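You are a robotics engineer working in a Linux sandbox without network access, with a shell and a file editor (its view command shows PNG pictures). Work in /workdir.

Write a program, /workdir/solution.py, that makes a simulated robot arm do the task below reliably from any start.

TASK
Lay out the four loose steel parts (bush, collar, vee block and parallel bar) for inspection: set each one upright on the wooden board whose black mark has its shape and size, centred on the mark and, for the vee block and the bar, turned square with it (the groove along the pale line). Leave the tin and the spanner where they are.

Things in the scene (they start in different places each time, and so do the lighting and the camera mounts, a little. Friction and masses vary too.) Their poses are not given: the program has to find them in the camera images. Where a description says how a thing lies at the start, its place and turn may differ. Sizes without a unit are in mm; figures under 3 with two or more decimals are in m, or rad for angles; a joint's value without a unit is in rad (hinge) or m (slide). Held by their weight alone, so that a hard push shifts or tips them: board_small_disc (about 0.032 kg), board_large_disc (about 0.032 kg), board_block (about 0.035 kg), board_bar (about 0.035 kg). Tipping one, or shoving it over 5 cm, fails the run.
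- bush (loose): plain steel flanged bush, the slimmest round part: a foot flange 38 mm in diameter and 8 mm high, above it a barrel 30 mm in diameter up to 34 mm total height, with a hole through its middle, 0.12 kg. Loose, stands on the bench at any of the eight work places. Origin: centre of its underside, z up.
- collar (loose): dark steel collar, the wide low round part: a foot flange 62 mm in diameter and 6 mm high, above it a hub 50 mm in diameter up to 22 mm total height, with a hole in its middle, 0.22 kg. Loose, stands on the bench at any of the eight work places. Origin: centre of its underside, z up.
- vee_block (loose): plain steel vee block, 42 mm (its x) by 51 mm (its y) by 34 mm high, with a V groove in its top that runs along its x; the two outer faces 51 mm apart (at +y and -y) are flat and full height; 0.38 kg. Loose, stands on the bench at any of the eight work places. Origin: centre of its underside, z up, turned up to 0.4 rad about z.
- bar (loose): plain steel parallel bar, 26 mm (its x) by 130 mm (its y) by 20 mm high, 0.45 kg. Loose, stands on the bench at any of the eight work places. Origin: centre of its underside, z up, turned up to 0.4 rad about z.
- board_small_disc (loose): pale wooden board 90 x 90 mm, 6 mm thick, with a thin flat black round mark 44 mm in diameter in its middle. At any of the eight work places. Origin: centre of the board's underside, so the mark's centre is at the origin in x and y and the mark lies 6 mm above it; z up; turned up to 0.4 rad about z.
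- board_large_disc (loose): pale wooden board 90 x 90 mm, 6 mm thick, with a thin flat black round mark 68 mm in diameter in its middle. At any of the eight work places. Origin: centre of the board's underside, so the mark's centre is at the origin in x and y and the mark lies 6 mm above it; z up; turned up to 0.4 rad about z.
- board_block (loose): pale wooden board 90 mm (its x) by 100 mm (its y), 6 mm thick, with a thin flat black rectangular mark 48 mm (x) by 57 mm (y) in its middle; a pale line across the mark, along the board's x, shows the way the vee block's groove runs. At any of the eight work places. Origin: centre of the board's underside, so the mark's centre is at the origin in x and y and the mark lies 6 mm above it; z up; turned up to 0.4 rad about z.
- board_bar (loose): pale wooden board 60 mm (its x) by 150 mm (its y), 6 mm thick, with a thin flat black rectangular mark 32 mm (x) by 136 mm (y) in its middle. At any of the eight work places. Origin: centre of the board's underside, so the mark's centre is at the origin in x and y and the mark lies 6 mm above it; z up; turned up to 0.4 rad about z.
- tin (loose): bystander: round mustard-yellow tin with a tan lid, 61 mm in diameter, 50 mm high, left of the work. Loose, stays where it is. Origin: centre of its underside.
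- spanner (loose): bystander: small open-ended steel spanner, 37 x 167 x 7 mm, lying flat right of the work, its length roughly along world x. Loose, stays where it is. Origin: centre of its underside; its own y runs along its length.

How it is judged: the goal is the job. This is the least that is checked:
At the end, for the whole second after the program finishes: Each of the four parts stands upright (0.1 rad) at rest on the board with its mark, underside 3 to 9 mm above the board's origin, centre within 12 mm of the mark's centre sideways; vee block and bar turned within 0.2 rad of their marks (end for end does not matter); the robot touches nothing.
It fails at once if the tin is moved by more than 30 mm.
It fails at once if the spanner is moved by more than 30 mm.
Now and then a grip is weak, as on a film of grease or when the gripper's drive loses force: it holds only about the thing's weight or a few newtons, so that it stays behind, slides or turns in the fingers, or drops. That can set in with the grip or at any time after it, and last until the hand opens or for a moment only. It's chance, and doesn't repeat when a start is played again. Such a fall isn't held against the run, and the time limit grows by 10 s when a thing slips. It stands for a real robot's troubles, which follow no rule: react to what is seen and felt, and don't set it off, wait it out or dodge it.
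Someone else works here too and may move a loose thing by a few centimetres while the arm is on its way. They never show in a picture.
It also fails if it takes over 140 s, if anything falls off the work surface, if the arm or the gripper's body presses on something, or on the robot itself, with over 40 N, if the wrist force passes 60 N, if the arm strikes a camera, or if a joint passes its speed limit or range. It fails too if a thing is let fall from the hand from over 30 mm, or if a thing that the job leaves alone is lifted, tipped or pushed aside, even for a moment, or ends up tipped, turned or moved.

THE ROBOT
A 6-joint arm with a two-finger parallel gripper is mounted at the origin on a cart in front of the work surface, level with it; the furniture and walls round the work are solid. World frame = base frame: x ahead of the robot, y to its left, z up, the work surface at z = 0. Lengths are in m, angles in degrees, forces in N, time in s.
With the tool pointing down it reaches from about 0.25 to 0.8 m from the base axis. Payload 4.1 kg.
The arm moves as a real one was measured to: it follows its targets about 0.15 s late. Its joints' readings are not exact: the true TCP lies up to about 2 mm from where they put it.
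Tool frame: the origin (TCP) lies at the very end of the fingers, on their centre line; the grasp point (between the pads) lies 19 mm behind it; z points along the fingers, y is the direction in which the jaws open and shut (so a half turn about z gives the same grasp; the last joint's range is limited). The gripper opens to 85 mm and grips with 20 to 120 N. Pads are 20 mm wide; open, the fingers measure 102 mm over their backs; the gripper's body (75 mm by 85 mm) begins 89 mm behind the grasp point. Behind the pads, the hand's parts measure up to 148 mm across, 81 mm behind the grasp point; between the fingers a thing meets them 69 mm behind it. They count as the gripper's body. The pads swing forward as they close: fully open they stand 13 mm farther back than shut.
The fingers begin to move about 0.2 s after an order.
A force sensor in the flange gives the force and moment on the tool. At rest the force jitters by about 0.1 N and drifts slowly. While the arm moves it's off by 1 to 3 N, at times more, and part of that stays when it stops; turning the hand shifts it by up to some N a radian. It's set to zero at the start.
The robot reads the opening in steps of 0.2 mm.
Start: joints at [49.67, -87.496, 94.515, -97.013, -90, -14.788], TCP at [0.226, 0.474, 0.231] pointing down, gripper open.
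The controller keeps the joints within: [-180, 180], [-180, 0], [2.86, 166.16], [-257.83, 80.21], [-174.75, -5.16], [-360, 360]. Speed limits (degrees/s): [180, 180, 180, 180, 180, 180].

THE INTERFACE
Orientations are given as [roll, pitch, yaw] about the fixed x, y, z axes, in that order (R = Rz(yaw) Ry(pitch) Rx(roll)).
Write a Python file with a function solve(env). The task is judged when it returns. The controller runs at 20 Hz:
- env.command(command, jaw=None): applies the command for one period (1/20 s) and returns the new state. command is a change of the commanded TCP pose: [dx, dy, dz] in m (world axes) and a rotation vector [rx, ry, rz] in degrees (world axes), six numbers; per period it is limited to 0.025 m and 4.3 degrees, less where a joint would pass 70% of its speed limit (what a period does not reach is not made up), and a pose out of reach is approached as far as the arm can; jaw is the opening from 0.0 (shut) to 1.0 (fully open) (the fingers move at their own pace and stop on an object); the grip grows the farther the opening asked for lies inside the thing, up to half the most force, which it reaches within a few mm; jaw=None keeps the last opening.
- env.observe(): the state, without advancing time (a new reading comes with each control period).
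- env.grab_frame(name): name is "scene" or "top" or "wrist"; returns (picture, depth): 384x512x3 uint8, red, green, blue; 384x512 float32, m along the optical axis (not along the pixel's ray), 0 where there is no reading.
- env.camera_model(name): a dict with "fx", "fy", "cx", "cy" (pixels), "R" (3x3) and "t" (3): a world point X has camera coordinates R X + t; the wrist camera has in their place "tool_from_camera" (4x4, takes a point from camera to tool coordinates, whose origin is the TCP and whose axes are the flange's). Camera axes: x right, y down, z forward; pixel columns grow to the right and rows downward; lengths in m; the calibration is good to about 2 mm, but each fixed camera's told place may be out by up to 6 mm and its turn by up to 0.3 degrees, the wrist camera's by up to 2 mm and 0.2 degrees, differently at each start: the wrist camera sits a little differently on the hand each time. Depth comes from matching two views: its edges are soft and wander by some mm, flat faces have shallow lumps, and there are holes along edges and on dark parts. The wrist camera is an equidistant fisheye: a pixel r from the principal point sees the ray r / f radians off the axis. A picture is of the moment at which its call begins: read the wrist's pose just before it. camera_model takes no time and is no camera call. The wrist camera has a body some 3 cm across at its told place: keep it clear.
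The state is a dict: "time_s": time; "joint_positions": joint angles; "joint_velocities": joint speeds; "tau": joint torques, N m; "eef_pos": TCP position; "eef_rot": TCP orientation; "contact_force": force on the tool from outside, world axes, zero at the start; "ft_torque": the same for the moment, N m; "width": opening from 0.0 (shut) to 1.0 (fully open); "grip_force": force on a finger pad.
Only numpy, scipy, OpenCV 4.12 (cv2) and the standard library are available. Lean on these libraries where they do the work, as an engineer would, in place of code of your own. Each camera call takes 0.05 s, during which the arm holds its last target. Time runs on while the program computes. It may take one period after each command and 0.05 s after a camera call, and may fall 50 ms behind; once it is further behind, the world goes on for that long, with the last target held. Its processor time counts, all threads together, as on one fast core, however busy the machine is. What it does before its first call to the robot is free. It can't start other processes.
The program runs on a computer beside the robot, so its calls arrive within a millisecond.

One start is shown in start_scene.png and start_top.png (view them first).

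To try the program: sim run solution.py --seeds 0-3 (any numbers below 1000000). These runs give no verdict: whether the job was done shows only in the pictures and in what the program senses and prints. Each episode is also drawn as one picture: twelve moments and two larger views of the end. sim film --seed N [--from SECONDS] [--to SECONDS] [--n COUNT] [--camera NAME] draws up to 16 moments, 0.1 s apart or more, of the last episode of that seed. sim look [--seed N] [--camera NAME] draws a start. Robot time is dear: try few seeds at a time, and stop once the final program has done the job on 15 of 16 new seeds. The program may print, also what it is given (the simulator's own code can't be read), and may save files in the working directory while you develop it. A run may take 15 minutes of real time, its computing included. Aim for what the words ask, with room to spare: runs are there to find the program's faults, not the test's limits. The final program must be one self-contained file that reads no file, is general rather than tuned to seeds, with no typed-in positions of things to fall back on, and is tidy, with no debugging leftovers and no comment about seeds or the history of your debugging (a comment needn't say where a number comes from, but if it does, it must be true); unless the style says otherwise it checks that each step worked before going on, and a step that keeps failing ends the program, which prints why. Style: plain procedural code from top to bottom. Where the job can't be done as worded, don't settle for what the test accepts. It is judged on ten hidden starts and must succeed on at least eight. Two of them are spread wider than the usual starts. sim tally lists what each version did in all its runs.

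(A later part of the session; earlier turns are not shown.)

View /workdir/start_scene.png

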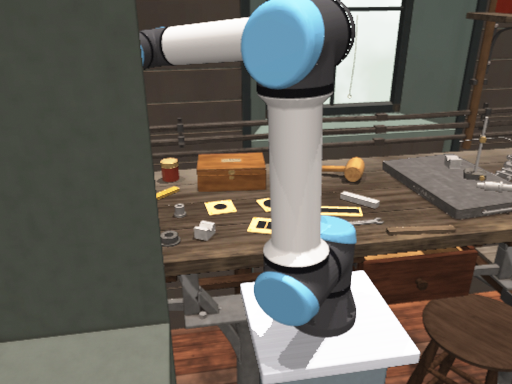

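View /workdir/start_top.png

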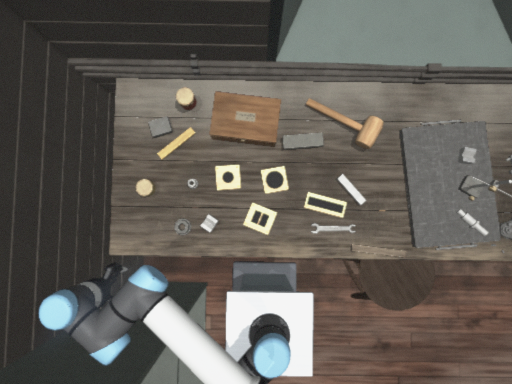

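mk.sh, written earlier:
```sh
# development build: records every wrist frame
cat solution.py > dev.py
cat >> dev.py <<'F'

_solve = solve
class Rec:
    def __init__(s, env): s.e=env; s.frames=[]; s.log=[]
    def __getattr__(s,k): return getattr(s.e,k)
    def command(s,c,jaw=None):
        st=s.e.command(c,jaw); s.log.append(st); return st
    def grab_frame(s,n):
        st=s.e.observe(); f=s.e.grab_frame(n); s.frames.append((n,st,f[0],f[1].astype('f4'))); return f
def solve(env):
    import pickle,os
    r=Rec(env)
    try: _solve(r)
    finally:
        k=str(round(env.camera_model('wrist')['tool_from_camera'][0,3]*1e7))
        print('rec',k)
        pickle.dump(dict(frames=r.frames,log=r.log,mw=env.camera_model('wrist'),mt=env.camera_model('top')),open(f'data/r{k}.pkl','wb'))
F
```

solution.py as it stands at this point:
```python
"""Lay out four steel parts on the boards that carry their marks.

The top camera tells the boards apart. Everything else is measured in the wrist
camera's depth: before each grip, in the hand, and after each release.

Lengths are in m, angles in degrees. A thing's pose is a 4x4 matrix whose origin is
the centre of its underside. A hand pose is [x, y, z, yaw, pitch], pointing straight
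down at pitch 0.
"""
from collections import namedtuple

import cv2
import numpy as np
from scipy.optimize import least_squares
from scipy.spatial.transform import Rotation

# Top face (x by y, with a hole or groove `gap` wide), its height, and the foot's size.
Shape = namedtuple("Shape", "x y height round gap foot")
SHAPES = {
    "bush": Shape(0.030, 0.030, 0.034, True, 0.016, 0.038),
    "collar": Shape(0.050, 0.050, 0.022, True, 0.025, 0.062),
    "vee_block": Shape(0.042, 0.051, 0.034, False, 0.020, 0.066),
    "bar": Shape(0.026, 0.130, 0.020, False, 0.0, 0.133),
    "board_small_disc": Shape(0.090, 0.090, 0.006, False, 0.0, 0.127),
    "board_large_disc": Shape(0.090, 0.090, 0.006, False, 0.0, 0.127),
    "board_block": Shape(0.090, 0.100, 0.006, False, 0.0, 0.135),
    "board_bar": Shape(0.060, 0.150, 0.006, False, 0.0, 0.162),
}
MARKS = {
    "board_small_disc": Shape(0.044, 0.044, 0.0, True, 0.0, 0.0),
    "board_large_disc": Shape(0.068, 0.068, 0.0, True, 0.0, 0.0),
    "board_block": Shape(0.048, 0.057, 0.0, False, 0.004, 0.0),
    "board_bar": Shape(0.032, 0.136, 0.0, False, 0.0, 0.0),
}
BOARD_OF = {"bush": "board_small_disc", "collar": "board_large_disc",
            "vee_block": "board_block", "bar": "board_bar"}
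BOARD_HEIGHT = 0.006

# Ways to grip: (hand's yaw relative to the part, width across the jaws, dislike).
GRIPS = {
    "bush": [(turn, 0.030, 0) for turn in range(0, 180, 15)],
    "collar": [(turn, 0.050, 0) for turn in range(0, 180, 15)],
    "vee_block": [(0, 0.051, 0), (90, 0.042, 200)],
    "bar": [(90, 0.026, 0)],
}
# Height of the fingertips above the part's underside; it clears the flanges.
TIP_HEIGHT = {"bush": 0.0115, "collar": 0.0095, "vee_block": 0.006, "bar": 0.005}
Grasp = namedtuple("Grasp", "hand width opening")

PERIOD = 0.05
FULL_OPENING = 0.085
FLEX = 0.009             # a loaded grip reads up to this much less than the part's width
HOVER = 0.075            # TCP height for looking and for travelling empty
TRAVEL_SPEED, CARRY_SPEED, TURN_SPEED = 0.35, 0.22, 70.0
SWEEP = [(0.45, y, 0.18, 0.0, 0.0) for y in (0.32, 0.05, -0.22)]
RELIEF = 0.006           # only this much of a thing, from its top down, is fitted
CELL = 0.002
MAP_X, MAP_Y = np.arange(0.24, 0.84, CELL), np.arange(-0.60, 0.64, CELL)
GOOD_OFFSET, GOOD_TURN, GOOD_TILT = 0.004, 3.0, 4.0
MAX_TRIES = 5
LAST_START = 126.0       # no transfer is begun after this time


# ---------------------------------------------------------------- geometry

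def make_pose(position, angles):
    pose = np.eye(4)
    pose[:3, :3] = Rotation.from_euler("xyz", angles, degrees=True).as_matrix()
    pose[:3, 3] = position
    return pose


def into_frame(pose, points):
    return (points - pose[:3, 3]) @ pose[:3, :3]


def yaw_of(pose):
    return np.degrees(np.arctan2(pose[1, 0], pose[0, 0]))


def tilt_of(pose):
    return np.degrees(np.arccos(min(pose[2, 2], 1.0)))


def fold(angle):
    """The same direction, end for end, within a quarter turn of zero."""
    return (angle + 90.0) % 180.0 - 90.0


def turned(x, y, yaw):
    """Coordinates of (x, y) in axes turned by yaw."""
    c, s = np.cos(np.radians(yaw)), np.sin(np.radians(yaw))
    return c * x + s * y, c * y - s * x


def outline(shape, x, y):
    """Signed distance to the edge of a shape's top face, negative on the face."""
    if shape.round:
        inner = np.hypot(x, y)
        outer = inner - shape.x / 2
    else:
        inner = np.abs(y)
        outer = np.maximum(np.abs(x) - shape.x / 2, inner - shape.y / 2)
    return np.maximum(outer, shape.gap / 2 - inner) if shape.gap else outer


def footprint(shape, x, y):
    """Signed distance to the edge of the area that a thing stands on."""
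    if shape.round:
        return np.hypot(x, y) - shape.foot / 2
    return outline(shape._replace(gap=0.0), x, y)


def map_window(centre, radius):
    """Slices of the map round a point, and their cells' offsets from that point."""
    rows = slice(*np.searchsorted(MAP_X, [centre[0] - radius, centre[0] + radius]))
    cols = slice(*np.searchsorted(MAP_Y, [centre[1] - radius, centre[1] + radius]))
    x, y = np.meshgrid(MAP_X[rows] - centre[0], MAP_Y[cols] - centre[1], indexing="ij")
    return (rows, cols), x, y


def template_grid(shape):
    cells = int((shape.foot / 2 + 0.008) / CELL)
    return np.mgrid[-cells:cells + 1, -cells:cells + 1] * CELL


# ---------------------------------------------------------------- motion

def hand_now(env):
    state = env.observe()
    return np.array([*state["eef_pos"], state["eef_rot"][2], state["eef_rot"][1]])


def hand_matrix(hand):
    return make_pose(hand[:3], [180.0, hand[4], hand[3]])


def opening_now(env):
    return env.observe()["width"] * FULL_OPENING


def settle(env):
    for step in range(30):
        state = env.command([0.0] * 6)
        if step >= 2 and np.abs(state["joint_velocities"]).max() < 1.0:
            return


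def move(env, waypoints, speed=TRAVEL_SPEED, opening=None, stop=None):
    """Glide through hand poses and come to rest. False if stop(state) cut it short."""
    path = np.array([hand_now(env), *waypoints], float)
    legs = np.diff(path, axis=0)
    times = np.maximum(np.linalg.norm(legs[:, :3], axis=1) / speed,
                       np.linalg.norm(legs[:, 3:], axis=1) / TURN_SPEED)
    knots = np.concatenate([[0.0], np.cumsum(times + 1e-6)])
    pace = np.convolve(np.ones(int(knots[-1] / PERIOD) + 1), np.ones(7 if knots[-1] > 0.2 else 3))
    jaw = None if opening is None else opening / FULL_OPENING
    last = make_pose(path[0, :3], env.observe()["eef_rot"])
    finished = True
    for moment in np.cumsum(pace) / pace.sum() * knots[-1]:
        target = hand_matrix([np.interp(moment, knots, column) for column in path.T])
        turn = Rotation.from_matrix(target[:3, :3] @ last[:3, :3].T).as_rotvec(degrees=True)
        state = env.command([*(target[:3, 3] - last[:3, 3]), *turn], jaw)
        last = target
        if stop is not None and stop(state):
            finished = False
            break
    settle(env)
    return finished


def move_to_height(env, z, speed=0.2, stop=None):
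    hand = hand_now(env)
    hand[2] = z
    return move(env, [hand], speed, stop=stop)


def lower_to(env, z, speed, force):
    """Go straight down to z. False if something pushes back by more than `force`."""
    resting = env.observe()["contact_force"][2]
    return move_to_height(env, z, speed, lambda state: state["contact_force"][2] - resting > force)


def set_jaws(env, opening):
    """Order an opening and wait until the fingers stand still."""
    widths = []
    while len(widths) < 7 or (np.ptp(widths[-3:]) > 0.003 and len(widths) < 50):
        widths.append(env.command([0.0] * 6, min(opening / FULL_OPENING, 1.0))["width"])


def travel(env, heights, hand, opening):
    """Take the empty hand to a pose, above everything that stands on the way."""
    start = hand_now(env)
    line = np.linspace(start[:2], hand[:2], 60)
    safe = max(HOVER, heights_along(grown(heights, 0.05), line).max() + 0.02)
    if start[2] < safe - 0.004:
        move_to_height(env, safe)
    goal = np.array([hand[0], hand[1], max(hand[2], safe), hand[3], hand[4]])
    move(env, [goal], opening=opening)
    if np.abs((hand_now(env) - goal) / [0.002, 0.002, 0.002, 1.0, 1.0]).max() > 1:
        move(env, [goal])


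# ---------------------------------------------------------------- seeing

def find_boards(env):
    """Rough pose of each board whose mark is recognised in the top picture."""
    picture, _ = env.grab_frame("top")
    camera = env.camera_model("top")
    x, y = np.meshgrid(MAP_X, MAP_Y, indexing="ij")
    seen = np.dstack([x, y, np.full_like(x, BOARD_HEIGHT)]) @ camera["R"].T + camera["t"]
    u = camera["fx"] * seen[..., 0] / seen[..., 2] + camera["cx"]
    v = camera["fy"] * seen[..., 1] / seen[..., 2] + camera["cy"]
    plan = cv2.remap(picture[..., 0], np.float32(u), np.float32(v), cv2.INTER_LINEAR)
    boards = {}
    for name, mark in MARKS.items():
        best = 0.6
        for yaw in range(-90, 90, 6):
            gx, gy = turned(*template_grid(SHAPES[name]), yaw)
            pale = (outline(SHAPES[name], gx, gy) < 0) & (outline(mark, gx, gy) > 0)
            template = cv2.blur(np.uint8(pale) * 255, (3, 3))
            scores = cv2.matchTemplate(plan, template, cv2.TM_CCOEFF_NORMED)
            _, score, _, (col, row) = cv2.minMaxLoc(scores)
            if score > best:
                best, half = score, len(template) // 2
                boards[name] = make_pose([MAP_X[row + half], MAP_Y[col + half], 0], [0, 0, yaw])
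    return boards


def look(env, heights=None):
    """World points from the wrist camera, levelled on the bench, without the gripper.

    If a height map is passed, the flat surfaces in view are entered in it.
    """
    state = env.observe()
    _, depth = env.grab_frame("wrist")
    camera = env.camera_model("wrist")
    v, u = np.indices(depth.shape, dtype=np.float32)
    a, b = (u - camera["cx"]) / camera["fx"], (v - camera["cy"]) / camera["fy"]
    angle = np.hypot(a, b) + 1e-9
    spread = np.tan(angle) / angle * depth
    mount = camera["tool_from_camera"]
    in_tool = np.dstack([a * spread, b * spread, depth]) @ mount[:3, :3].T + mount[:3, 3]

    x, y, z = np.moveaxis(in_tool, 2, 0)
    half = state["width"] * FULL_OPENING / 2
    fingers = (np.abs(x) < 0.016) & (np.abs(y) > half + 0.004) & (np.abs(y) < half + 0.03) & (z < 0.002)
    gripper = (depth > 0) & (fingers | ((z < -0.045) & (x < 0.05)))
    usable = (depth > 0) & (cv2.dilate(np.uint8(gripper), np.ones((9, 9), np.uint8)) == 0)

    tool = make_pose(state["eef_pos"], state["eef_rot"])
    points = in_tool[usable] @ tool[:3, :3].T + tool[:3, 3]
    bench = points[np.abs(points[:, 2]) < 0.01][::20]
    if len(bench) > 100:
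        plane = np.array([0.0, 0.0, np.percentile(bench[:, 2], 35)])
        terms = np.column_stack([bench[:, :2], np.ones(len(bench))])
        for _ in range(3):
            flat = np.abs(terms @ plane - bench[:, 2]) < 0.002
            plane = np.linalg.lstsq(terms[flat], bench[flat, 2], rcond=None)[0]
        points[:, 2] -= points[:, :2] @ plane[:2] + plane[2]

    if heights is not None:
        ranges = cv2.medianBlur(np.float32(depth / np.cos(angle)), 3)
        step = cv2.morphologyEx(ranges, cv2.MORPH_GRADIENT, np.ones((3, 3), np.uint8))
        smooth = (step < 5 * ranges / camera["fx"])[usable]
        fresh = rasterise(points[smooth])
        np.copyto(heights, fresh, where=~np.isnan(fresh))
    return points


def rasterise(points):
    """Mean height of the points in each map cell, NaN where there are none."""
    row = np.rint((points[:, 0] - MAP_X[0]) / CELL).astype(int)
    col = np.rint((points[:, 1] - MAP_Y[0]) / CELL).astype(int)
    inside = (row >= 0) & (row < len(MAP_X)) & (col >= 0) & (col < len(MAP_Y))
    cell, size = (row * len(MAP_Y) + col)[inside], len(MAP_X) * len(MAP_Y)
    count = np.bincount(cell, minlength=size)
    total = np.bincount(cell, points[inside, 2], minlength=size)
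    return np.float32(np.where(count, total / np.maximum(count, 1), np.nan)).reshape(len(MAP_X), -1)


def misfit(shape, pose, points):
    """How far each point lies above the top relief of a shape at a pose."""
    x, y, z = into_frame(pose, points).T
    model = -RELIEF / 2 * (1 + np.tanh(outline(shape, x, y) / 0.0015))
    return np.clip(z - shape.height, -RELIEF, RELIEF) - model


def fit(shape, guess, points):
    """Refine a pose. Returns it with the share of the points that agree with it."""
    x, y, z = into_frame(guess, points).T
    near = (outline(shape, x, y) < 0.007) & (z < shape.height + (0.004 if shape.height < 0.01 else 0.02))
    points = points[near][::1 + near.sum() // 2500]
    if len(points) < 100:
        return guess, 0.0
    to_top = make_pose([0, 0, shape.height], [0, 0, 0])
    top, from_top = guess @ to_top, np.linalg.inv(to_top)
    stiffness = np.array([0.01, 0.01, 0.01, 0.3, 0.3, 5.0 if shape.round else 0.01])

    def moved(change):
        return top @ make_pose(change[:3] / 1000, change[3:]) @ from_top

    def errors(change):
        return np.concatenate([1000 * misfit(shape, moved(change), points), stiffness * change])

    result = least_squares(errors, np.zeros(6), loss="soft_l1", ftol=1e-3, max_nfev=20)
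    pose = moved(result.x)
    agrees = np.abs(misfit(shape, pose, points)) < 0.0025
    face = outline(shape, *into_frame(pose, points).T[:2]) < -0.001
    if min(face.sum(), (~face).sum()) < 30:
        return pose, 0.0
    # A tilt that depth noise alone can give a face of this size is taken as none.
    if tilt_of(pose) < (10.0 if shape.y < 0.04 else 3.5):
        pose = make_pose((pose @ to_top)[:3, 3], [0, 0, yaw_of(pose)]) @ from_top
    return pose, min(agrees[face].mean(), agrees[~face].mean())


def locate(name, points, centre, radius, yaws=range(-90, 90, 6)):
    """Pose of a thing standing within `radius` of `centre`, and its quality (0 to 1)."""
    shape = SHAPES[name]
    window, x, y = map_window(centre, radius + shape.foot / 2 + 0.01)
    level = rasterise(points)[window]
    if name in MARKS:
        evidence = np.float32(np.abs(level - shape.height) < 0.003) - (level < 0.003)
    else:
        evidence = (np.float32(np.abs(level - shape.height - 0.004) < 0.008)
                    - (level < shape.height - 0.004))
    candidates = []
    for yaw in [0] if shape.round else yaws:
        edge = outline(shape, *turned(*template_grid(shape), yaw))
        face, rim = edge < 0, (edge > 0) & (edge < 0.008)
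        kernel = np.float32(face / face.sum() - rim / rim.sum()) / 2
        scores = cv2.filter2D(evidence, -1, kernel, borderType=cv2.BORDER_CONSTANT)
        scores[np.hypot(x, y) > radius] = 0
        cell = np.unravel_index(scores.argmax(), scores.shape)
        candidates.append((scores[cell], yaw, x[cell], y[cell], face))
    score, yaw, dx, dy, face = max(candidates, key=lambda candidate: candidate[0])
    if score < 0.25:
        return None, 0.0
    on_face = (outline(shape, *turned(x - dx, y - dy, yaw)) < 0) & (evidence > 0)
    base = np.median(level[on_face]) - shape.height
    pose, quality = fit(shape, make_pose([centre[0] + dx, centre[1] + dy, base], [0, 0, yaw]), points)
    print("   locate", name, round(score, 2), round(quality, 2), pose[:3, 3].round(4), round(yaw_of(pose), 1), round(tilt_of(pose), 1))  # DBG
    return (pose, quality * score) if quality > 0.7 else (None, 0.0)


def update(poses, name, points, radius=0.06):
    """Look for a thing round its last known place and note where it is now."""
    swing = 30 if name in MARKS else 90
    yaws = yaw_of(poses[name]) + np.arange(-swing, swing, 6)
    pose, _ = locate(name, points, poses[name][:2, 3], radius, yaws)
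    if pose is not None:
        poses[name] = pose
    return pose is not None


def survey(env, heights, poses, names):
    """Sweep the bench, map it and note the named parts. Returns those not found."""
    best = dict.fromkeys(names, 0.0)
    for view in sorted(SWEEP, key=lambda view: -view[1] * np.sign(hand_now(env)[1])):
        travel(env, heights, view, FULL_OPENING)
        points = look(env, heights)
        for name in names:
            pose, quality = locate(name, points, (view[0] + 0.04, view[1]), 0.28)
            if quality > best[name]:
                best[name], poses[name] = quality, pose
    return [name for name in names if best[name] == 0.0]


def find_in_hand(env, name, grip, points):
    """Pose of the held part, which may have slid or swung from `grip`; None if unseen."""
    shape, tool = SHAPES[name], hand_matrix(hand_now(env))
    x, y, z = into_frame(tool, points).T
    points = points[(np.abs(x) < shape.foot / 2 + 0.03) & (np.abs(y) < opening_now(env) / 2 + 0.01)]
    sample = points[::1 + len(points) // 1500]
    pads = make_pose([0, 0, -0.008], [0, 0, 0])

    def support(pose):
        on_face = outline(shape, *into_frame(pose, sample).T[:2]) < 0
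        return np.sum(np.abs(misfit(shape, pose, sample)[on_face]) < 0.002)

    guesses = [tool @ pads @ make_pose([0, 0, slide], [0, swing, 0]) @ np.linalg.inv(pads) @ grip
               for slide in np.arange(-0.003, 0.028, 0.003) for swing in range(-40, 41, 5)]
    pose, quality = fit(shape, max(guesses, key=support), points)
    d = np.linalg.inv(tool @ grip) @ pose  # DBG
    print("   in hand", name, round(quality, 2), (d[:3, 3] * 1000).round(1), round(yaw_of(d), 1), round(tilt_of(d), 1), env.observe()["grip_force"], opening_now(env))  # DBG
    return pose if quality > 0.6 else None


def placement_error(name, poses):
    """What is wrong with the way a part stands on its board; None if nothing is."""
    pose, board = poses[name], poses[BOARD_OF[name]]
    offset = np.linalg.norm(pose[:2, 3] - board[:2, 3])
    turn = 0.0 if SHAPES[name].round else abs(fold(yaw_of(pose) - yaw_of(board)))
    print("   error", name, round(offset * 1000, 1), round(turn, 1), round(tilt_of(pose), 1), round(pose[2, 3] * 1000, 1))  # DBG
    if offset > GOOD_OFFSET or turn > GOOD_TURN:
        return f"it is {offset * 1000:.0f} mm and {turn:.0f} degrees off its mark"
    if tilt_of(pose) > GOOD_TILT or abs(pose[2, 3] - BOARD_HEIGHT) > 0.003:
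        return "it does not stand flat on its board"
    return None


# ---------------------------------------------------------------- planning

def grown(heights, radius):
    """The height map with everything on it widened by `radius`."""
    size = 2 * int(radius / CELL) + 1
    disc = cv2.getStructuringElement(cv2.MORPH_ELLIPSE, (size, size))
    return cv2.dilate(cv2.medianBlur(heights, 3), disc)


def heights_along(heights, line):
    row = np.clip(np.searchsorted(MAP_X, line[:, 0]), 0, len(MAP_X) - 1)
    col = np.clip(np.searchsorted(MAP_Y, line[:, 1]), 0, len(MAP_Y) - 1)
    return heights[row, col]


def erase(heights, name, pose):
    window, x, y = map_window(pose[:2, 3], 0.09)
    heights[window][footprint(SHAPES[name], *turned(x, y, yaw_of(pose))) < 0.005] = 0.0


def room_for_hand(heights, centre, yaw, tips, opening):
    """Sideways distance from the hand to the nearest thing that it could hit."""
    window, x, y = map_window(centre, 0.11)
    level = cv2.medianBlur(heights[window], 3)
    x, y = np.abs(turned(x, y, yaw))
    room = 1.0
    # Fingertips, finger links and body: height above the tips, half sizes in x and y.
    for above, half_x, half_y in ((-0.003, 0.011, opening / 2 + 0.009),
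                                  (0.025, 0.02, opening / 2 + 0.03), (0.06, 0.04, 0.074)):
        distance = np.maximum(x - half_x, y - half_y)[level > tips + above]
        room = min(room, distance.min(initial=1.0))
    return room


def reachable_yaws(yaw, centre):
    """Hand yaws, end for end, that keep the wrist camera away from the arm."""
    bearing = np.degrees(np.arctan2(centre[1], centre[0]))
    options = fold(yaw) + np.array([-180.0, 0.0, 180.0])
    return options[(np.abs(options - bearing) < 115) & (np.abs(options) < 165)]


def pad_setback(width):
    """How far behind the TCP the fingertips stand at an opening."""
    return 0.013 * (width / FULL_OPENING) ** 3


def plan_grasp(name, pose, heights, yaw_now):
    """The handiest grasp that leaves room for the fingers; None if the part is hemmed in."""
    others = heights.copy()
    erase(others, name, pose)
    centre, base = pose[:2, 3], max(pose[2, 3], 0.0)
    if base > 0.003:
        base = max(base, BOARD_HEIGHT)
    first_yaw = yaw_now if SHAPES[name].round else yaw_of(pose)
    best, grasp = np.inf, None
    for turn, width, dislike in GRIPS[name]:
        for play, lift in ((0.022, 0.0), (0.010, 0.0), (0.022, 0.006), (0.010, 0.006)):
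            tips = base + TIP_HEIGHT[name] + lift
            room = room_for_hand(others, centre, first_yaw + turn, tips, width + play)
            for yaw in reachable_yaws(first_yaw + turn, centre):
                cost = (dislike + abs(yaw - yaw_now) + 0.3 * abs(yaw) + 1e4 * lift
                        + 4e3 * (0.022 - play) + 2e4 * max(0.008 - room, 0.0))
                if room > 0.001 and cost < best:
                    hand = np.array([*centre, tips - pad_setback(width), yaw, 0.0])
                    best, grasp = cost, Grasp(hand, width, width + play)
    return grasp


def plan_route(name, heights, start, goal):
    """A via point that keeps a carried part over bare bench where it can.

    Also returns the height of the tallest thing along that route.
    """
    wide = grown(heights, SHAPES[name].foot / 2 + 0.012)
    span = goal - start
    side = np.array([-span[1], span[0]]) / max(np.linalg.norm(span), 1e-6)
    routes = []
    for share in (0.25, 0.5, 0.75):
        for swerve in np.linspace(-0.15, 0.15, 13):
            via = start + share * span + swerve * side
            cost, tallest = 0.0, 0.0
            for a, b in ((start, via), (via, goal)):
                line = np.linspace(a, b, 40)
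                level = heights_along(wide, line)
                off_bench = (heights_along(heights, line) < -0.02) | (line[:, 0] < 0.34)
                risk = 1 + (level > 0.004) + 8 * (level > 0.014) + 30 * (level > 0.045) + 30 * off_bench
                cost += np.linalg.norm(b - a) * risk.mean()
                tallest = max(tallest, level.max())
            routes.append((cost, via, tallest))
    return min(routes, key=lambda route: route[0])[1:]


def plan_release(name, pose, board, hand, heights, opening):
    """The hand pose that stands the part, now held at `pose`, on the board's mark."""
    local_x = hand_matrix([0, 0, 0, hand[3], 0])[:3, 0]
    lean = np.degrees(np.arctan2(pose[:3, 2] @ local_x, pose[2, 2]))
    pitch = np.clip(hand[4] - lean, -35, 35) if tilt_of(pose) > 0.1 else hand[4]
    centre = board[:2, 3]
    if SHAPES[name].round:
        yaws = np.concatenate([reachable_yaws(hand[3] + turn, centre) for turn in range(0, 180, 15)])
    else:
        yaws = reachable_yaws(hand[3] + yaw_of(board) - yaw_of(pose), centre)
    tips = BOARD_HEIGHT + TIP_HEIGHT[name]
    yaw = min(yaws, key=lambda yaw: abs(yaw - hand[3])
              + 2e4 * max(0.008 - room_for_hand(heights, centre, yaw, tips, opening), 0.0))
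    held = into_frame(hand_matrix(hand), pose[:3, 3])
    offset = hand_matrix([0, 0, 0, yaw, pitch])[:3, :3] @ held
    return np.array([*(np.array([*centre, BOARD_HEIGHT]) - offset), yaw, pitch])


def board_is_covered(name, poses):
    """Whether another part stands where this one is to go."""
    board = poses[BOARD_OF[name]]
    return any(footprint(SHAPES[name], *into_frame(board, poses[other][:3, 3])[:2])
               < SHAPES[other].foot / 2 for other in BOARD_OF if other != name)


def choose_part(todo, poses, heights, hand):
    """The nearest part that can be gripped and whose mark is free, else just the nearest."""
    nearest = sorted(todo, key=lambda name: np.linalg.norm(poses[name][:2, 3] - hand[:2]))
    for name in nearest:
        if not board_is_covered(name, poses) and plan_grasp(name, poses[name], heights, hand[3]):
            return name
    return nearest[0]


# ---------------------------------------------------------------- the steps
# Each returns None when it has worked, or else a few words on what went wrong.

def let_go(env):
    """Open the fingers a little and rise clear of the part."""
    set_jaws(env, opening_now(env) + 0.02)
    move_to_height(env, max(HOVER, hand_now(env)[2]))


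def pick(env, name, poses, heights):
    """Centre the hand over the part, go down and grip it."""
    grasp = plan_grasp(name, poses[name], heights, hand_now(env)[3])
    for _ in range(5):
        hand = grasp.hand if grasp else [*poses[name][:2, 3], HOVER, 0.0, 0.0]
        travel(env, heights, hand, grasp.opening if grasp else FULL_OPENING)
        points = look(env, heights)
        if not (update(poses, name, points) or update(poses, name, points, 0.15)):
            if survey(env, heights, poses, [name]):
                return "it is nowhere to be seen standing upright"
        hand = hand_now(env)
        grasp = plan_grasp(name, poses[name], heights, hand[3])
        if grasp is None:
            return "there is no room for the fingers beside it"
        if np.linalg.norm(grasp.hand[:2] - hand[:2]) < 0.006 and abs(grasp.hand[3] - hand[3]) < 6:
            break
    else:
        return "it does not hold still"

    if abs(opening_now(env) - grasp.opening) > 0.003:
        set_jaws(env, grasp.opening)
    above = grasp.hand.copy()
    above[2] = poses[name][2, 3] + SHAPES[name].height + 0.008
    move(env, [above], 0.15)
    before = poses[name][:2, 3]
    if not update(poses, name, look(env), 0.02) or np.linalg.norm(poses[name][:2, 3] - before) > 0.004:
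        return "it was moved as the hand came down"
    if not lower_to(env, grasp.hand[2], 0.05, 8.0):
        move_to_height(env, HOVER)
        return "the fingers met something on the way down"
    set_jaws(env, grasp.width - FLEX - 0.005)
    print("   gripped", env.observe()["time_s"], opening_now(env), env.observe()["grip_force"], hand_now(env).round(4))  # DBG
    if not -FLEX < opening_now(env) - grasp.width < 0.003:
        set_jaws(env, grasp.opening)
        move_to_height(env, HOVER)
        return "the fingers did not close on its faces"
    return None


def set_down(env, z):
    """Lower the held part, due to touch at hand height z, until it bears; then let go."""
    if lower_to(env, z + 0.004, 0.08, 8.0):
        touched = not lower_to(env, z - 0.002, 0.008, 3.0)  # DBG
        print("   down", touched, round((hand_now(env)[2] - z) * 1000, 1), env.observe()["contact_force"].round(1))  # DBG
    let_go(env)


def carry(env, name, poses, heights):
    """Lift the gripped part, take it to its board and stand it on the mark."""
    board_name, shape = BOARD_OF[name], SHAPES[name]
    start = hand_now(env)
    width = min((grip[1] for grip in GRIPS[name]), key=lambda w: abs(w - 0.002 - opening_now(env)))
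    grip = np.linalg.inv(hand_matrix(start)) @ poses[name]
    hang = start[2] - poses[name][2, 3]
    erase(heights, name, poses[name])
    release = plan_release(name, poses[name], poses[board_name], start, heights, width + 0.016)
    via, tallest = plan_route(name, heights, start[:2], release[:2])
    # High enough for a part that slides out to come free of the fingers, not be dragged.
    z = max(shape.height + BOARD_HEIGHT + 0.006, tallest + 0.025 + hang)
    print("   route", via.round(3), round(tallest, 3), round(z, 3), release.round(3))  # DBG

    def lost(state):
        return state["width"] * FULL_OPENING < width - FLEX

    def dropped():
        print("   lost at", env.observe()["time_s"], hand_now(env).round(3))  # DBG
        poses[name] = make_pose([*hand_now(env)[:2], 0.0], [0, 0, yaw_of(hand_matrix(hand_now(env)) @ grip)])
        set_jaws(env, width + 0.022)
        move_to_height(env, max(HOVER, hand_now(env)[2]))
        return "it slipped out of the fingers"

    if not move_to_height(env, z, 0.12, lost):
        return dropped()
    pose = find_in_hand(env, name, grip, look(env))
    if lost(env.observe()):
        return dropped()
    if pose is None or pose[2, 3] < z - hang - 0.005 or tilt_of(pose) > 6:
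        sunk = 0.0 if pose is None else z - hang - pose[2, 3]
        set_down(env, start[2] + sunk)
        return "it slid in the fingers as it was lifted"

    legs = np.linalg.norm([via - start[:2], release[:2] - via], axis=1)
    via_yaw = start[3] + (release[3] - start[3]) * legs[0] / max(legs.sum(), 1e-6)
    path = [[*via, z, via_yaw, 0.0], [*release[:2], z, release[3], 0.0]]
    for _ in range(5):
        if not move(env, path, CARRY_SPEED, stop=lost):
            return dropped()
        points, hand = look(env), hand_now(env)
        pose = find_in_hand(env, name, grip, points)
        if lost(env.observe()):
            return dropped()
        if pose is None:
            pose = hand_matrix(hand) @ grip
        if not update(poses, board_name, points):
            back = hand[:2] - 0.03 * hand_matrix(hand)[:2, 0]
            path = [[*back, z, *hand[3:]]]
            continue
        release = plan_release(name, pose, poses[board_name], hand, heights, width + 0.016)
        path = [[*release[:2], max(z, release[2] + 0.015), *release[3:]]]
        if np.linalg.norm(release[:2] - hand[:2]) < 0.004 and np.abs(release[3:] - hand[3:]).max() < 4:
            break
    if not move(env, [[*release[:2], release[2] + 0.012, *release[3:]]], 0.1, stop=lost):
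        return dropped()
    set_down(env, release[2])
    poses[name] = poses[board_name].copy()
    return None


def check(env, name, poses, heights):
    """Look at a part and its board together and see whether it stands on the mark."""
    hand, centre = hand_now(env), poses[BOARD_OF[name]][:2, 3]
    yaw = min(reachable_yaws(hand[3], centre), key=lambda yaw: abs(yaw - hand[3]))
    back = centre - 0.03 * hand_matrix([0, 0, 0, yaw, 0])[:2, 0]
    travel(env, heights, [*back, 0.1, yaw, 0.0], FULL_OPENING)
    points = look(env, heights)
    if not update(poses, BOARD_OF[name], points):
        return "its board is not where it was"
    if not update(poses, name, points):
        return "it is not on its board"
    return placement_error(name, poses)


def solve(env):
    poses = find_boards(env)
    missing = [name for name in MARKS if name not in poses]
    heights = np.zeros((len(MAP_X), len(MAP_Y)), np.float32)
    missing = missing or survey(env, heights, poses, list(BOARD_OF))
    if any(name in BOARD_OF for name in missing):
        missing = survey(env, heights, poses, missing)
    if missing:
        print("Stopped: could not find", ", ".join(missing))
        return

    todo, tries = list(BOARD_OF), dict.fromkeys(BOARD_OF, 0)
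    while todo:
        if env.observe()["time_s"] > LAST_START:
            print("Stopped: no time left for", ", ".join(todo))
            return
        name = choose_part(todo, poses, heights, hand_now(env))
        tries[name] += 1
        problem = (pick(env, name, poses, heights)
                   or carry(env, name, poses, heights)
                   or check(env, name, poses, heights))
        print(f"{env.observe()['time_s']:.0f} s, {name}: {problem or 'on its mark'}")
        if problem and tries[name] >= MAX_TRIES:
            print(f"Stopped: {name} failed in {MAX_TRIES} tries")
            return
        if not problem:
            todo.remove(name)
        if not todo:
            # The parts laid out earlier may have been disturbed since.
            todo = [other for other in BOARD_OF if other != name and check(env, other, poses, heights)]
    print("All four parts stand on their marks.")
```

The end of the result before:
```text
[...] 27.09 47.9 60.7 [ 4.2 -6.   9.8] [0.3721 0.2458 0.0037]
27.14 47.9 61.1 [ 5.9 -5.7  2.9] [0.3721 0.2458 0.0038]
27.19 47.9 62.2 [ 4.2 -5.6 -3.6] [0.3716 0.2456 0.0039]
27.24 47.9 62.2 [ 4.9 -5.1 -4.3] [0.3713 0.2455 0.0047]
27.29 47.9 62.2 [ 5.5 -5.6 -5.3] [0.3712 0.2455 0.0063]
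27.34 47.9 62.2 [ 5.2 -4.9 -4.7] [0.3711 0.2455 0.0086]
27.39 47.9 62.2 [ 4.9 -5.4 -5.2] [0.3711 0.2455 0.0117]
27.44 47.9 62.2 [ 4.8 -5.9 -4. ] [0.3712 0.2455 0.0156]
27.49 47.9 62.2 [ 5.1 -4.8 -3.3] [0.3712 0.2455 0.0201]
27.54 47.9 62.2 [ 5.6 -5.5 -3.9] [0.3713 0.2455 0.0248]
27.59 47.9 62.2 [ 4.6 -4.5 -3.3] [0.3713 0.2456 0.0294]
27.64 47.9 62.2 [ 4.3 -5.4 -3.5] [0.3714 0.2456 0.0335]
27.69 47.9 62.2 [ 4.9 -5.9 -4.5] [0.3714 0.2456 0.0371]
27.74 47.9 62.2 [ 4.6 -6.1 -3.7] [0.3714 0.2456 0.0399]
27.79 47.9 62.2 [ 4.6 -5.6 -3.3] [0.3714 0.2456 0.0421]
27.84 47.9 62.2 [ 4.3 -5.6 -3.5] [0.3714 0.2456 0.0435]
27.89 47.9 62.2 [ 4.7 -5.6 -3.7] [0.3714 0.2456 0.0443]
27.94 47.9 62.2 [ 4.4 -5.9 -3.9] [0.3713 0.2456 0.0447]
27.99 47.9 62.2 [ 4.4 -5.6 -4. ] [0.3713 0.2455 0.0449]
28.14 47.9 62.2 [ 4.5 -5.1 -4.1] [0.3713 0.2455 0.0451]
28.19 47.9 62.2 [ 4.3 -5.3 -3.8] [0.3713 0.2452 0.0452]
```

```bash
cd /workdir; python3 - <<'E'
s=open('solution.py').read()
def rep(a,b):
    global s
    assert s.count(a)==1,(a,s.count(a))
    s=s.replace(a,b)
def between(a,b,new):
    global s
    i=s.index(a); j=s.index(b,i)
    s=s[:i]+new+s[j:]

rep("LAST_START = 126.0 ","LAST_START = 122.0 ")
rep("GOOD_OFFSET,","UNSEEN = -0.05           # the map's value where no bench has been seen\nGOOD_OFFSET,")
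rep("np.zeros((len(MAP_X), len(MAP_Y)), np.float32)","np.full((len(MAP_X), len(MAP_Y)), UNSEEN, np.float32)")
rep("TRAVEL_SPEED, CARRY_SPEED, TURN_SPEED = 0.35, 0.22, 70.0","TRAVEL_SPEED, CARRY_SPEED, TURN_SPEED = 0.35, 0.2, 70.0\nLOWER_SPEED, TOUCH_SPEED = 0.025, 0.008")
rep("if quality > 0.7 else","if quality > 0.62 else")
rep('''            finished = False
            break
''','''            # The arm lags its target: pull the target back to where the arm is.
            env.command([*(state["eef_pos"] - last[:3, 3]) * [0, 0, 1], 0.0, 0.0, 0.0])
            finished = False
            break
''')
rep("(state[\"eef_pos\"] - last[:3, 3]) * [0, 0, 1], 0.0, 0.0, 0.0])","XX")
rep("env.command([*XX","env.command([0.0, 0.0, max(state[\"eef_pos\"][2] - last[2, 3], 0.0), 0.0, 0.0, 0.0])")
rep("# The arm lags its target: pull the target back to where the arm is.","# The arm lags its target: take back the descent that is still to come.")
rep('''def fold(angle):''','''def lean_of(pose, yaw):
    """How far a thing leans about the jaw axis of a hand at this yaw."""
    return np.degrees(np.arctan2(turned(pose[0, 2], pose[1, 2], yaw)[0], pose[2, 2]))


def fold(angle):''')
between("def plan_grasp","def plan_route",'''def plan_grasp(name, poses, heights, yaw_now):
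    """The handiest grasp that leaves room for the fingers; None if the part is hemmed in."""
    shape, pose, board = SHAPES[name], poses[name], poses[BOARD_OF[name]]
    others = heights.copy()
    erase(others, name, pose)
    centre = pose[:2, 3] + pose[:2, 2] * shape.height / 2
    base = max(pose[2, 3], BOARD_HEIGHT) if pose[2, 3] > 0.0015 else 0.0
    first_yaw = yaw_now if shape.round else yaw_of(pose)
    to_mark = 0.0 if shape.round else yaw_of(board) - yaw_of(pose)
    best, grasp = np.inf, None
    for turn, width, dislike in GRIPS[name]:
        for play, lift in ((0.022, 0.0), (0.010, 0.0), (0.022, 0.006), (0.010, 0.006)):
            tips = base + TIP_HEIGHT[name] + lift
            room = room_for_hand(others, centre, first_yaw + turn, tips, width + play)
            for yaw in reachable_yaws(first_yaw + turn, centre):
                later_turn = np.abs(reachable_yaws(yaw + to_mark, board[:2, 3]) - yaw).min()
                cost = (dislike + abs(yaw - yaw_now) + 0.3 * abs(yaw) + 1.5 * later_turn
                        + 1e4 * lift + 4e3 * (0.022 - play) + 2e4 * max(0.008 - room, 0.0))
                if room > 0.001 and cost < best:
                    hand = np.array([*centre, tips - pad_setback(width), yaw, 0.0])
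                    best, grasp = cost, Grasp(hand, width, width + play)
    return grasp


''')
s=s.replace("plan_grasp(name, poses[name], heights","plan_grasp(name, poses, heights")
rep('''    span = goal - start
''','''    bench = cv2.morphologyEx(np.uint8(heights > -0.02), cv2.MORPH_CLOSE, np.ones((15, 15), np.uint8))
    to_edge = cv2.distanceTransform(bench, cv2.DIST_L2, 3) * CELL
    span = goal - start
''')
between("                off_bench =","                cost += np.lin",'''                risk = (1 + (level > 0.004) + 8 * (level > 0.014) + 30 * (level > 0.045)
                        + 15 * (along(to_edge, line) < 0.07))
''')
s=s.replace("heights_along(","along(")
rep('''def along(heights, line):
''','''def along(values, line):
    """A map's values at the points of a line."""
''')
rep("return heights[row, col]","return values[row, col]")
between("    local_x = hand_matrix","    centre = board[:2, 3]",'''    pitch = np.clip(hand[4] - lean_of(pose, hand[3]), -35, 35)
''')
between("def let_go(env):","def check(env",'''def let_go(env, opening):
    """Open the fingers and rise clear of the part."""
    set_jaws(env, opening)
    move_to_height(env, max(HOVER, hand_now(env)[2]))


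def set_down(env, z, grasp):
    """Lower the held part, due to touch at hand height z, until it bears; then let go."""
    if lower_to(env, z + 0.003, LOWER_SPEED, 6.0):
        touched = not lower_to(env, z - 0.002, TOUCH_SPEED, 3.0)  # DBG
    print("   down", round((hand_now(env)[2] - z) * 1000, 1), env.observe()["contact_force"].round(1), round(env.observe()["grip_force"]))  # DBG
    let_go(env, grasp.opening)


def approach(env, name, poses, heights):
    """Centre the open hand over the part. Returns (grasp, problem)."""
    grasp = plan_grasp(name, poses, heights, hand_now(env)[3])
    for _ in range(5):
        hand = grasp.hand if grasp else [*poses[name][:2, 3], HOVER, 0.0, 0.0]
        travel(env, heights, hand, grasp.opening if grasp else FULL_OPENING)
        points = look(env, heights)
        if not (update(poses, name, points) or update(poses, name, points, 0.15)):
            if survey(env, heights, poses, [name]):
                return None, "it is nowhere to be seen standing upright"
        hand = hand_now(env)
        grasp = plan_grasp(name, poses, heights, hand[3])
        if grasp is None:
            return None, "there is no room for the fingers beside it"
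        if np.linalg.norm(grasp.hand[:2] - hand[:2]) < 0.006 and abs(grasp.hand[3] - hand[3]) < 6:
            return grasp, None
    return None, "it does not hold still"


def pick(env, name, grasp, poses):
    """Go down round the part, with a last look just above it, and grip it."""
    if abs(opening_now(env) - grasp.opening) > 0.003:
        set_jaws(env, grasp.opening)
    place, above = poses[name][:3, 3], grasp.hand.copy()
    above[2] = place[2] + SHAPES[name].height + 0.010
    move(env, [above], 0.15)
    if not update(poses, name, look(env), 0.03) or np.linalg.norm(poses[name][:3, 3] - place) > 0.004:
        return "it was moved as the hand came down"
    if not lower_to(env, grasp.hand[2], LOWER_SPEED, 6.0):
        move_to_height(env, HOVER)
        return "the fingers met something on the way down"
    set_jaws(env, grasp.width - FLEX - 0.005)
    print("   gripped", env.observe()["time_s"], opening_now(env), env.observe()["grip_force"], hand_now(env).round(4))  # DBG
    if not -FLEX < opening_now(env) - grasp.width < 0.003:
        let_go(env, grasp.opening)
        return "the fingers did not close on its faces"
    return None


def carry(env, name, grasp, poses, heights):
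    """Lift the gripped part, take it to its board and stand it on the mark."""
    board_name, start, picked = BOARD_OF[name], hand_now(env), poses[name]
    upright = make_pose(picked[:3, 3], [0, 0, yaw_of(picked)])
    grip = np.linalg.inv(hand_matrix(start)) @ upright
    erase(heights, name, picked)
    release = plan_release(name, upright, poses[board_name], start, heights, grasp.opening)
    via, tallest = plan_route(name, heights, start[:2], release[:2])
    # High enough for a part that slides out to come free of the fingers, not be dragged.
    z = max(SHAPES[name].height + BOARD_HEIGHT + 0.006, tallest + 0.025 + start[2] - picked[2, 3],
            start[2] + 0.025)
    print("   route", via.round(3), round(tallest, 3), round(z, 3), release.round(3))  # DBG

    def lost(state):
        return state["grip_force"] < 1.0 and state["width"] * FULL_OPENING < grasp.width - FLEX

    def dropped():
        print("   lost at", env.observe()["time_s"], hand_now(env).round(3))  # DBG
        last = hand_matrix(hand_now(env)) @ grip
        poses[name] = make_pose([*last[:2, 3], 0.0], [0, 0, yaw_of(last)])
        let_go(env, grasp.opening)
        return "it slipped out of the fingers"

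    move_to_height(env, z, 0.12)
    pose = find_in_hand(env, name, grip, look(env))
    if lost(env.observe()):
        return dropped()
    sunk = 0.0 if pose is None else z - start[2] - (pose[2, 3] - picked[2, 3])
    if pose is None or sunk > 0.005 or abs(lean_of(pose, start[3]) - lean_of(picked, start[3])) > 12:
        set_down(env, start[2] + sunk, grasp)
        return "it slid in the fingers as it was lifted"

    legs = np.linalg.norm([via - start[:2], release[:2] - via], axis=1)
    via_hand = [*via, z, start[3] + (release[3] - start[3]) * legs[0] / max(legs.sum(), 1e-6), 0.0]
    path = [via_hand, [*release[:2], z, release[3], 0.0]]
    radius = 0.06
    for _ in range(6):
        if not move(env, path, CARRY_SPEED, stop=lost):
            return dropped()
        points, hand = look(env), hand_now(env)
        pose = find_in_hand(env, name, grip, points)
        if lost(env.observe()):
            return dropped()
        if pose is None:
            pose = hand_matrix(hand) @ grip
        if not update(poses, board_name, points, radius):
            # Back off, so that the hand hides less of the board.
            path, radius = [[*(hand[:2] - 0.02 * hand_matrix(hand)[:2, 0]), *hand[2:]]], 0.085
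            continue
        release = plan_release(name, pose, poses[board_name], hand, heights, grasp.opening)
        path = [[*release[:2], max(z, release[2] + 0.015), *release[3:]]]
        if np.linalg.norm(release[:2] - hand[:2]) < 0.005 and np.abs(release[3:] - hand[3:]).max() < 6:
            move(env, path, CARRY_SPEED)
            set_down(env, release[2], grasp)
            poses[name] = poses[board_name].copy()
            return None

    if not move(env, [via_hand, [*start[:2], z, *start[3:]]], CARRY_SPEED, stop=lost):
        return dropped()
    set_down(env, start[2], grasp)
    return "it could not be lined up with its board and was put back"


''')
rep('''        problem = (pick(env, name, poses, heights)
                   or carry(env, name, poses, heights)
''','''        grasp, problem = approach(env, name, poses, heights)
        problem = (problem or pick(env, name, grasp, poses)
                   or carry(env, name, grasp, poses, heights)
''')
open('solution.py','w').write(s)
E
sh mk.sh; sim run dev.py --seeds 1-4 > o1.txt; grep -v locate o1.txt
```

```text
seed 1: ran (69.07 s, 2.82 s of it while the program computed)
  peaks (forces smoothed over 0.04 s; joint_speed as a share of its limit): {'wrist_N': 20.25, 'joint_speed': 0.31}
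  printed:
       gripped 10.0583 0.021677985948477755 60.56935301050544 [ 5.20300e-01 -1.67200e-01  5.10000e-03  1.09651e+01 -5.75000e-02]
       route [0.622 0.037] 0.034 0.064 [ 5.7500e-01  2.6000e-01  1.1000e-02  9.0546e+01 -5.8000e-02]
       in hand bar 0.87 [ 0.5 -0.4 -0.3] 0.6 0.1 59.64386306586675 0.021677985948477755
       in hand bar 0.85 [ 0.6 -1.2 -0.2] 0.6 0.0 59.669466039631516 0.021677985948477755
       in hand bar 0.87 [ 0.6 -0.5 -0.2] 1.0 0.0 59.63390278397128 0.021677985948477755
       down -0.0 [ 1.4  1.6 -0.3] 60
       error bar 0.4 1.0 0.0 6.0
    21 s, bar: on its mark
       gripped 25.1167 0.025531850117096022 60.08331327036558 [5.33700e-01 1.38000e-02 1.13000e-02 8.69475e+01 1.44000e-02]
       route [ 0.604 -0.112] 0.007 0.046 [ 6.2600e-01 -2.5400e-01  1.7000e-02  8.6947e+01  1.4000e-02]
       in hand bush 0.84 [-0.2  0.4  0.3] -0.1 0.0 59.3477467467801 0.025531850117096022
       in hand bush 0.86 [-0.5  0.6  0.3] -0.0 0.0 59.36840174195822 0.025531850117096022
       in hand bush 0.84 [-0.4  0.4  0.4] -0.0 0.0 59.35806981258793 0.025531850117096022
       down 1.1 [1.4 1.7 1.6] 60
       error bush 0.9 0.0 0.0 6.2
    33 s, bush: on its mark
       gripped 37.7083 0.04456030444964871 59.83728918770112 [ 5.0130e-01 -5.9500e-02  7.6000e-03  8.6944e+01  4.3500e-02]
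       route [0.515 0.025] 0.007 0.039 [3.7900e-01 1.9000e-01 1.3000e-02 8.6944e+01 4.3000e-02]
       in hand collar 0.77 [ 0.1 -0.2 -0.3] 0.0 0.1 61.46587784787698 0.04431943793911007
       in hand collar 0.81 [ 0.1 -0.4 -0.3] 0.0 0.0 61.460737745401275 0.04431943793911007
       in hand collar 0.79 [-0.2 -0.  -0.2] 0.0 0.0 61.4635625363735 0.04431943793911007
       down 0.2 [0.9 1.  3.6] 62
       error collar 0.5 0.0 0.0 5.9
    46 s, collar: on its mark
       gripped 51.9 0.0479324355971897 60.34446499776095 [ 4.2880e-01  8.6000e-03  3.6000e-03 -2.1268e+01 -1.0420e-01]
       route [0.492 0.103] 0.007 0.046 [ 0.483  0.414  0.01  -0.246 -0.104]
       in hand vee_block 0.87 [-1.7  0.5  0.1] -0.6 4.3 62.36926617566496 0.04769156908665105
       in hand vee_block 0.88 [-1.8  0.1  0.2] -0.2 4.4 62.356144725345075 0.04769156908665105
       in hand vee_block 0.87 [-1.9  0.4  0.1] -0.4 4.4 62.354779466986656 0.04769156908665105
       down 1.3 [-5.5 -0.4 -0.2] 63
       error vee_block 2.7 0.2 0.0 5.7
    61 s, vee_block: on its mark
       error bush 1.2 0.0 0.0 6.1
       error collar 0.7 0.0 0.0 5.9
       error bar 1.3 0.6 0.0 6.0
    All four parts stand on their marks.
    rec 851704
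seed 2: ran (62.19 s, 2.84 s of it while the program computed)
  peaks (forces smoothed over 0.04 s; joint_speed as a share of its limit): {'wrist_N': 15.59, 'joint_speed': 0.38}; upsets: ['bush was moved 19 mm at 1.7 s']
  printed:
    numpy/_core/fromnumeric.py:3860: RuntimeWarning: Mean of empty slice.
      return _methods._mean(a, axis=axis, dtype=dtype,
    numpy/_core/_methods.py:144: RuntimeWarning: invalid value encountered in divide
      ret = ret.dtype.type(ret / rcount)
       gripped 11.1417 0.021677985948477755 60.733312368392944 [ 4.38900e-01 -2.22400e-01  5.00000e-03  8.60206e+01  4.87000e-02]
       route [ 0.429 -0.076] 0.022 0.052 [ 4.5900e-01 -3.1000e-02  1.1000e-02  9.6111e+01  4.9000e-02]
       in hand bar 0.85 [ 1.6 -1.4 -0.2] 0.0 0.1 59.70909118652344 0.021677985948477755
       in hand bar 0.86 [ 1.5 -1.2 -0.2] 0.1 0.0 59.697763323783875 0.021677985948477755
       down 0.1 [ 1.1  0.  -0.3] 60
       error bar 0.5 0.6 0.0 6.0
    19 s, bar: on its mark
       gripped 23.1917 0.04456030444964871 61.12432013178477 [ 5.6210e-01 -1.6800e-02  7.6000e-03  9.5821e+01  4.5900e-02]
       route [0.496 0.097] 0.012 0.044 [3.9300e-01 1.7800e-01 1.3000e-02 9.5821e+01 4.6000e-02]
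       in hand collar 0.78 [ 1.4  0.2 -0.3] 0.0 0.1 61.47034757566871 0.04431943793911007
       in hand collar 0.78 [ 1.4  0.1 -0.1] 0.0 0.0 61.46342360676499 0.04431943793911007
       down 0.4 [1.6 0.4 2.5] 62
       error collar 1.2 0.0 0.0 5.9
    31 s, collar: on its mark
       gripped 35.325 0.025290983606557377 60.62536227051169 [ 4.77500e-01  2.56400e-01  1.13000e-02  9.58231e+01 -1.63000e-02]
       route [0.563 0.256] 0.007 0.046 [ 6.49000e-01  2.57000e-01  1.70000e-02  1.10823e+02 -1.60000e-02]
       in hand bush 0.8 [1.3 0.6 0.2] 0.1 0.0 59.95176769163663 0.025290983606557377
       in hand bush 0.82 [1.1 0.4 0.4] 0.1 0.0 59.88914052191831 0.025290983606557377
       down 1.2 [0.3 0.7 1.1] 60
       error bush 1.3 0.0 0.0 6.3
    43 s, bush: on its mark
       gripped 47.8333 0.0479324355971897 63.12915684655309 [ 5.86600e-01  7.99000e-02  3.80000e-03  4.52821e+01 -6.95000e-02]
       route [ 0.586 -0.029] 0.007 0.046 [ 5.8500e-01 -1.3700e-01  1.0000e-02 -1.7897e+01 -7.0000e-02]
       in hand vee_block 0.86 [-1.4 -1.7  0.1] 0.4 4.2 62.309551667422056 0.04769156908665105
       in hand vee_block 0.86 [-1.5 -1.7  0.1] -0.1 3.7 62.300749188289046 0.04769156908665105
       down 1.2 [-2.6  0.   0.4] 63
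       error vee_block 2.4 1.8 0.0 5.7
    56 s, vee_block: on its mark
       error bush 1.5 0.0 0.0 6.1
       error collar 1.5 0.0 0.0 6.0
       error bar 1.0 0.1 0.0 6.1
    All four parts stand on their marks.
    rec 851720
seed 3: ran (69.68 s, 2.38 s of it while the program computed)
  peaks (forces smoothed over 0.04 s; joint_speed as a share of its limit): {'wrist_N': 15.91, 'joint_speed': 0.49}; upsets: ['bush was moved 25 mm at 3.1 s']
  printed:
    9 s, vee_block: there is no room for the fingers beside it
       gripped 12.925 0.04407857142857143 61.06718973547686 [ 5.45200e-01 -2.05200e-01  7.70000e-03 -6.25444e+01 -1.21200e-01]
       route [ 0.618 -0.054] 0.008 0.04 [ 3.7500e-01  2.1100e-01  1.3000e-02 -6.2544e+01 -1.2100e-01]
       in hand collar 0.79 [ 0.  -0.6 -0.2] 0.0 0.1 61.44762063107919 0.04407857142857143
       in hand collar 0.8 [-0.1 -0.5 -0.2] 0.0 0.1 61.44265933151473 0.04407857142857143
       down 0.2 [-0.7 -2.8  2.6] 62
       error collar 0.5 0.0 0.0 6.0
    22 s, collar: on its mark
       gripped 26.225 0.021677985948477755 60.651735304018075 [ 3.74500e-01  4.00900e-01  5.10000e-03 -4.53652e+01 -1.20000e-02]
       route [0.414 0.348] 0.032 0.062 [ 5.3400e-01  1.8800e-01  1.1000e-02 -6.5633e+01 -1.2000e-02]
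       in hand bar 0.87 [-0.6  0.9 -0.4] 0.8 0.0 59.723416663523494 0.021677985948477755
       in hand bar 0.86 [-0.6  1.3 -0.3] 0.5 0.0 59.62822060771941 0.021677985948477755
       down -0.2 [-0.7 -1.7 -0.3] 60
       error bar 1.3 0.6 0.0 6.0
    35 s, bar: on its mark
       gripped 40.0167 0.025531850117096022 60.0370275095338 [ 5.33100e-01 -6.39000e-02  1.13000e-02 -6.92878e+01 -5.55000e-02]
       route [ 0.468 -0.059] 0.007 0.046 [ 4.4700e-01 -5.7000e-02  1.7000e-02 -6.9288e+01 -5.5000e-02]
       in hand bush 0.82 [ 0.3 -0.5  0.5] 0.1 0.1 59.29336003580829 0.025531850117096022
       in hand bush 0.84 [ 0.2 -0.5  0.6] 0.1 0.1 59.296210696629714 0.025531850117096022
       down 1.0 [-1.5 -2.3  3.1] 60
       error bush 1.0 0.0 0.0 5.8
    47 s, bush: on its mark
       gripped 52.5 0.0479324355971897 62.676583835855126 [ 4.71900e-01 -3.00700e-01  3.70000e-03  2.65539e+01 -3.56000e-02]
       route [0.67  0.195] 0.007 0.046 [ 0.536  0.379  0.01  -0.224 -0.036]
       in hand vee_block 0.85 [-2.4 -1.8  0.2] 0.7 4.6 62.40514203047496 0.04769156908665105
       in hand vee_block 0.87 [-2.7 -1.8  0.2] -0.1 5.4 62.396866506751394 0.04769156908665105
       in hand vee_block 0.88 [-2.8 -1.6  0.1] -0.4 5.4 62.39278076071059 0.04769156908665105
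       down 1.7 [-0.1 -2.1 -1.6] 63
       error vee_block 2.8 1.7 0.0 5.8
    64 s, vee_block: on its mark
       error bush 1.4 0.0 0.0 5.9
       error collar 1.4 0.0 0.0 6.0
       error bar 3.1 0.1 0.0 6.0
    All four parts stand on their marks.
    rec 851711
seed 4: ran (67.58 s, 3.12 s of it while the program computed)
  peaks (forces smoothed over 0.04 s; joint_speed as a share of its limit): {'wrist_N': 13.26, 'joint_speed': 0.36}
  printed:
       gripped 10.4667 0.025531850117096022 59.711805235747306 [ 0.42   -0.081   0.0113  0.0028 -0.0774]
       route [0.503 0.085] 0.008 0.046 [ 0.626  0.222  0.017  0.003 -0.077]
       in hand bush 0.82 [ 0.7 -0.5  0.1] -0.0 0.1 59.22905211813486 0.025531850117096022
       in hand bush 0.79 [ 0.9 -0.5  0.5] 0.0 0.1 59.228630724064715 0.025531850117096022
       in hand bush 0.86 [ 0.7 -0.6  0.1] -0.0 0.1 59.230316001303436 0.025531850117096022
       down 0.8 [0.2 3.6 2.1] 59
       error bush 0.7 0.0 0.0 5.9
    19 s, bush: on its mark
       gripped 24.4583 0.0479324355971897 62.57024803664535 [ 5.81200e-01  6.55000e-02  3.80000e-03 -7.40663e+01 -3.84000e-02]
       route [ 0.596 -0.087] 0.007 0.046 [ 0.611 -0.24   0.01   0.052 -0.038]
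       in hand vee_block 0.83 [-1.8 -0.2 -0.1] 1.3 4.8 62.429416361264884 0.04769156908665105
       in hand vee_block 0.84 [-1.8 -0.1  0. ] 1.2 4.3 62.41251171100885 0.04769156908665105
       in hand vee_block 0.83 [-1.6 -0.6 -0.1] 0.8 4.2 62.415455994196236 0.04769156908665105
       down 1.3 [-0.3  4.2 -1.3] 63
       error vee_block 2.1 0.1 0.0 5.6
    33 s, vee_block: on its mark
       gripped 38.75 0.021677985948477755 60.84121466656143 [ 4.27400e-01  2.56400e-01  5.10000e-03  6.01083e+01 -5.82000e-02]
       route [0.382 0.333] 0.007 0.037 [ 3.4500e-01  3.3400e-01  1.1000e-02  8.4177e+01 -5.8000e-02]
       in hand bar 0.87 [ 1.6 -1.1 -0.2] 0.4 0.1 59.724642634391785 0.021677985948477755
       in hand bar 0.88 [ 1.3 -0.9 -0.1] 0.0 0.1 59.738693833351135 0.021677985948477755
       in hand bar 0.87 [ 1.  -1.1 -0.1] 0.5 0.1 59.73565220832825 0.021677985948477755
       down -0.1 [ 2.8  0.3 -1.6] 60
       error bar 1.2 0.2 0.0 5.9
    46 s, bar: on its mark
       gripped 50.6417 0.04431943793911007 62.55554702016525 [ 5.18200e-01  4.41100e-01  7.70000e-03  8.34239e+01 -6.73000e-02]
       route [0.526 0.312] 0.007 0.04 [ 5.5100e-01 -7.5000e-02  1.3000e-02  8.3424e+01 -6.7000e-02]
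       in hand collar 0.77 [ 1.6  0.4 -0.2] -0.0 0.1 61.683545153355226 0.04431943793911007
       in hand collar 0.78 [ 1.3  0.5 -0. ] -0.0 0.1 61.6787401457259 0.04431943793911007
       in hand collar 0.79 [ 1.4  0.4 -0. ] -0.0 0.0 61.67876535299001 0.04431943793911007
       down 0.3 [ 1.7 -0.3  2.8] 62
       error collar 0.7 0.0 0.0 5.8
    60 s, collar: on its mark
       error bush 0.7 0.0 0.0 5.9
       error vee_block 3.3 0.0 0.0 5.7
       error bar 2.1 0.6 0.0 5.9
    All four parts stand on their marks.
    rec 851697
seed 1 drawn, picture: /workdir/pics/film_11_1.png
seed 2 drawn, picture: /workdir/pics/film_11_2.png
seed 3 drawn, picture: /workdir/pics/film_11_3.png
seed 4 drawn, picture: /workdir/pics/film_11_4.png
4 run
```

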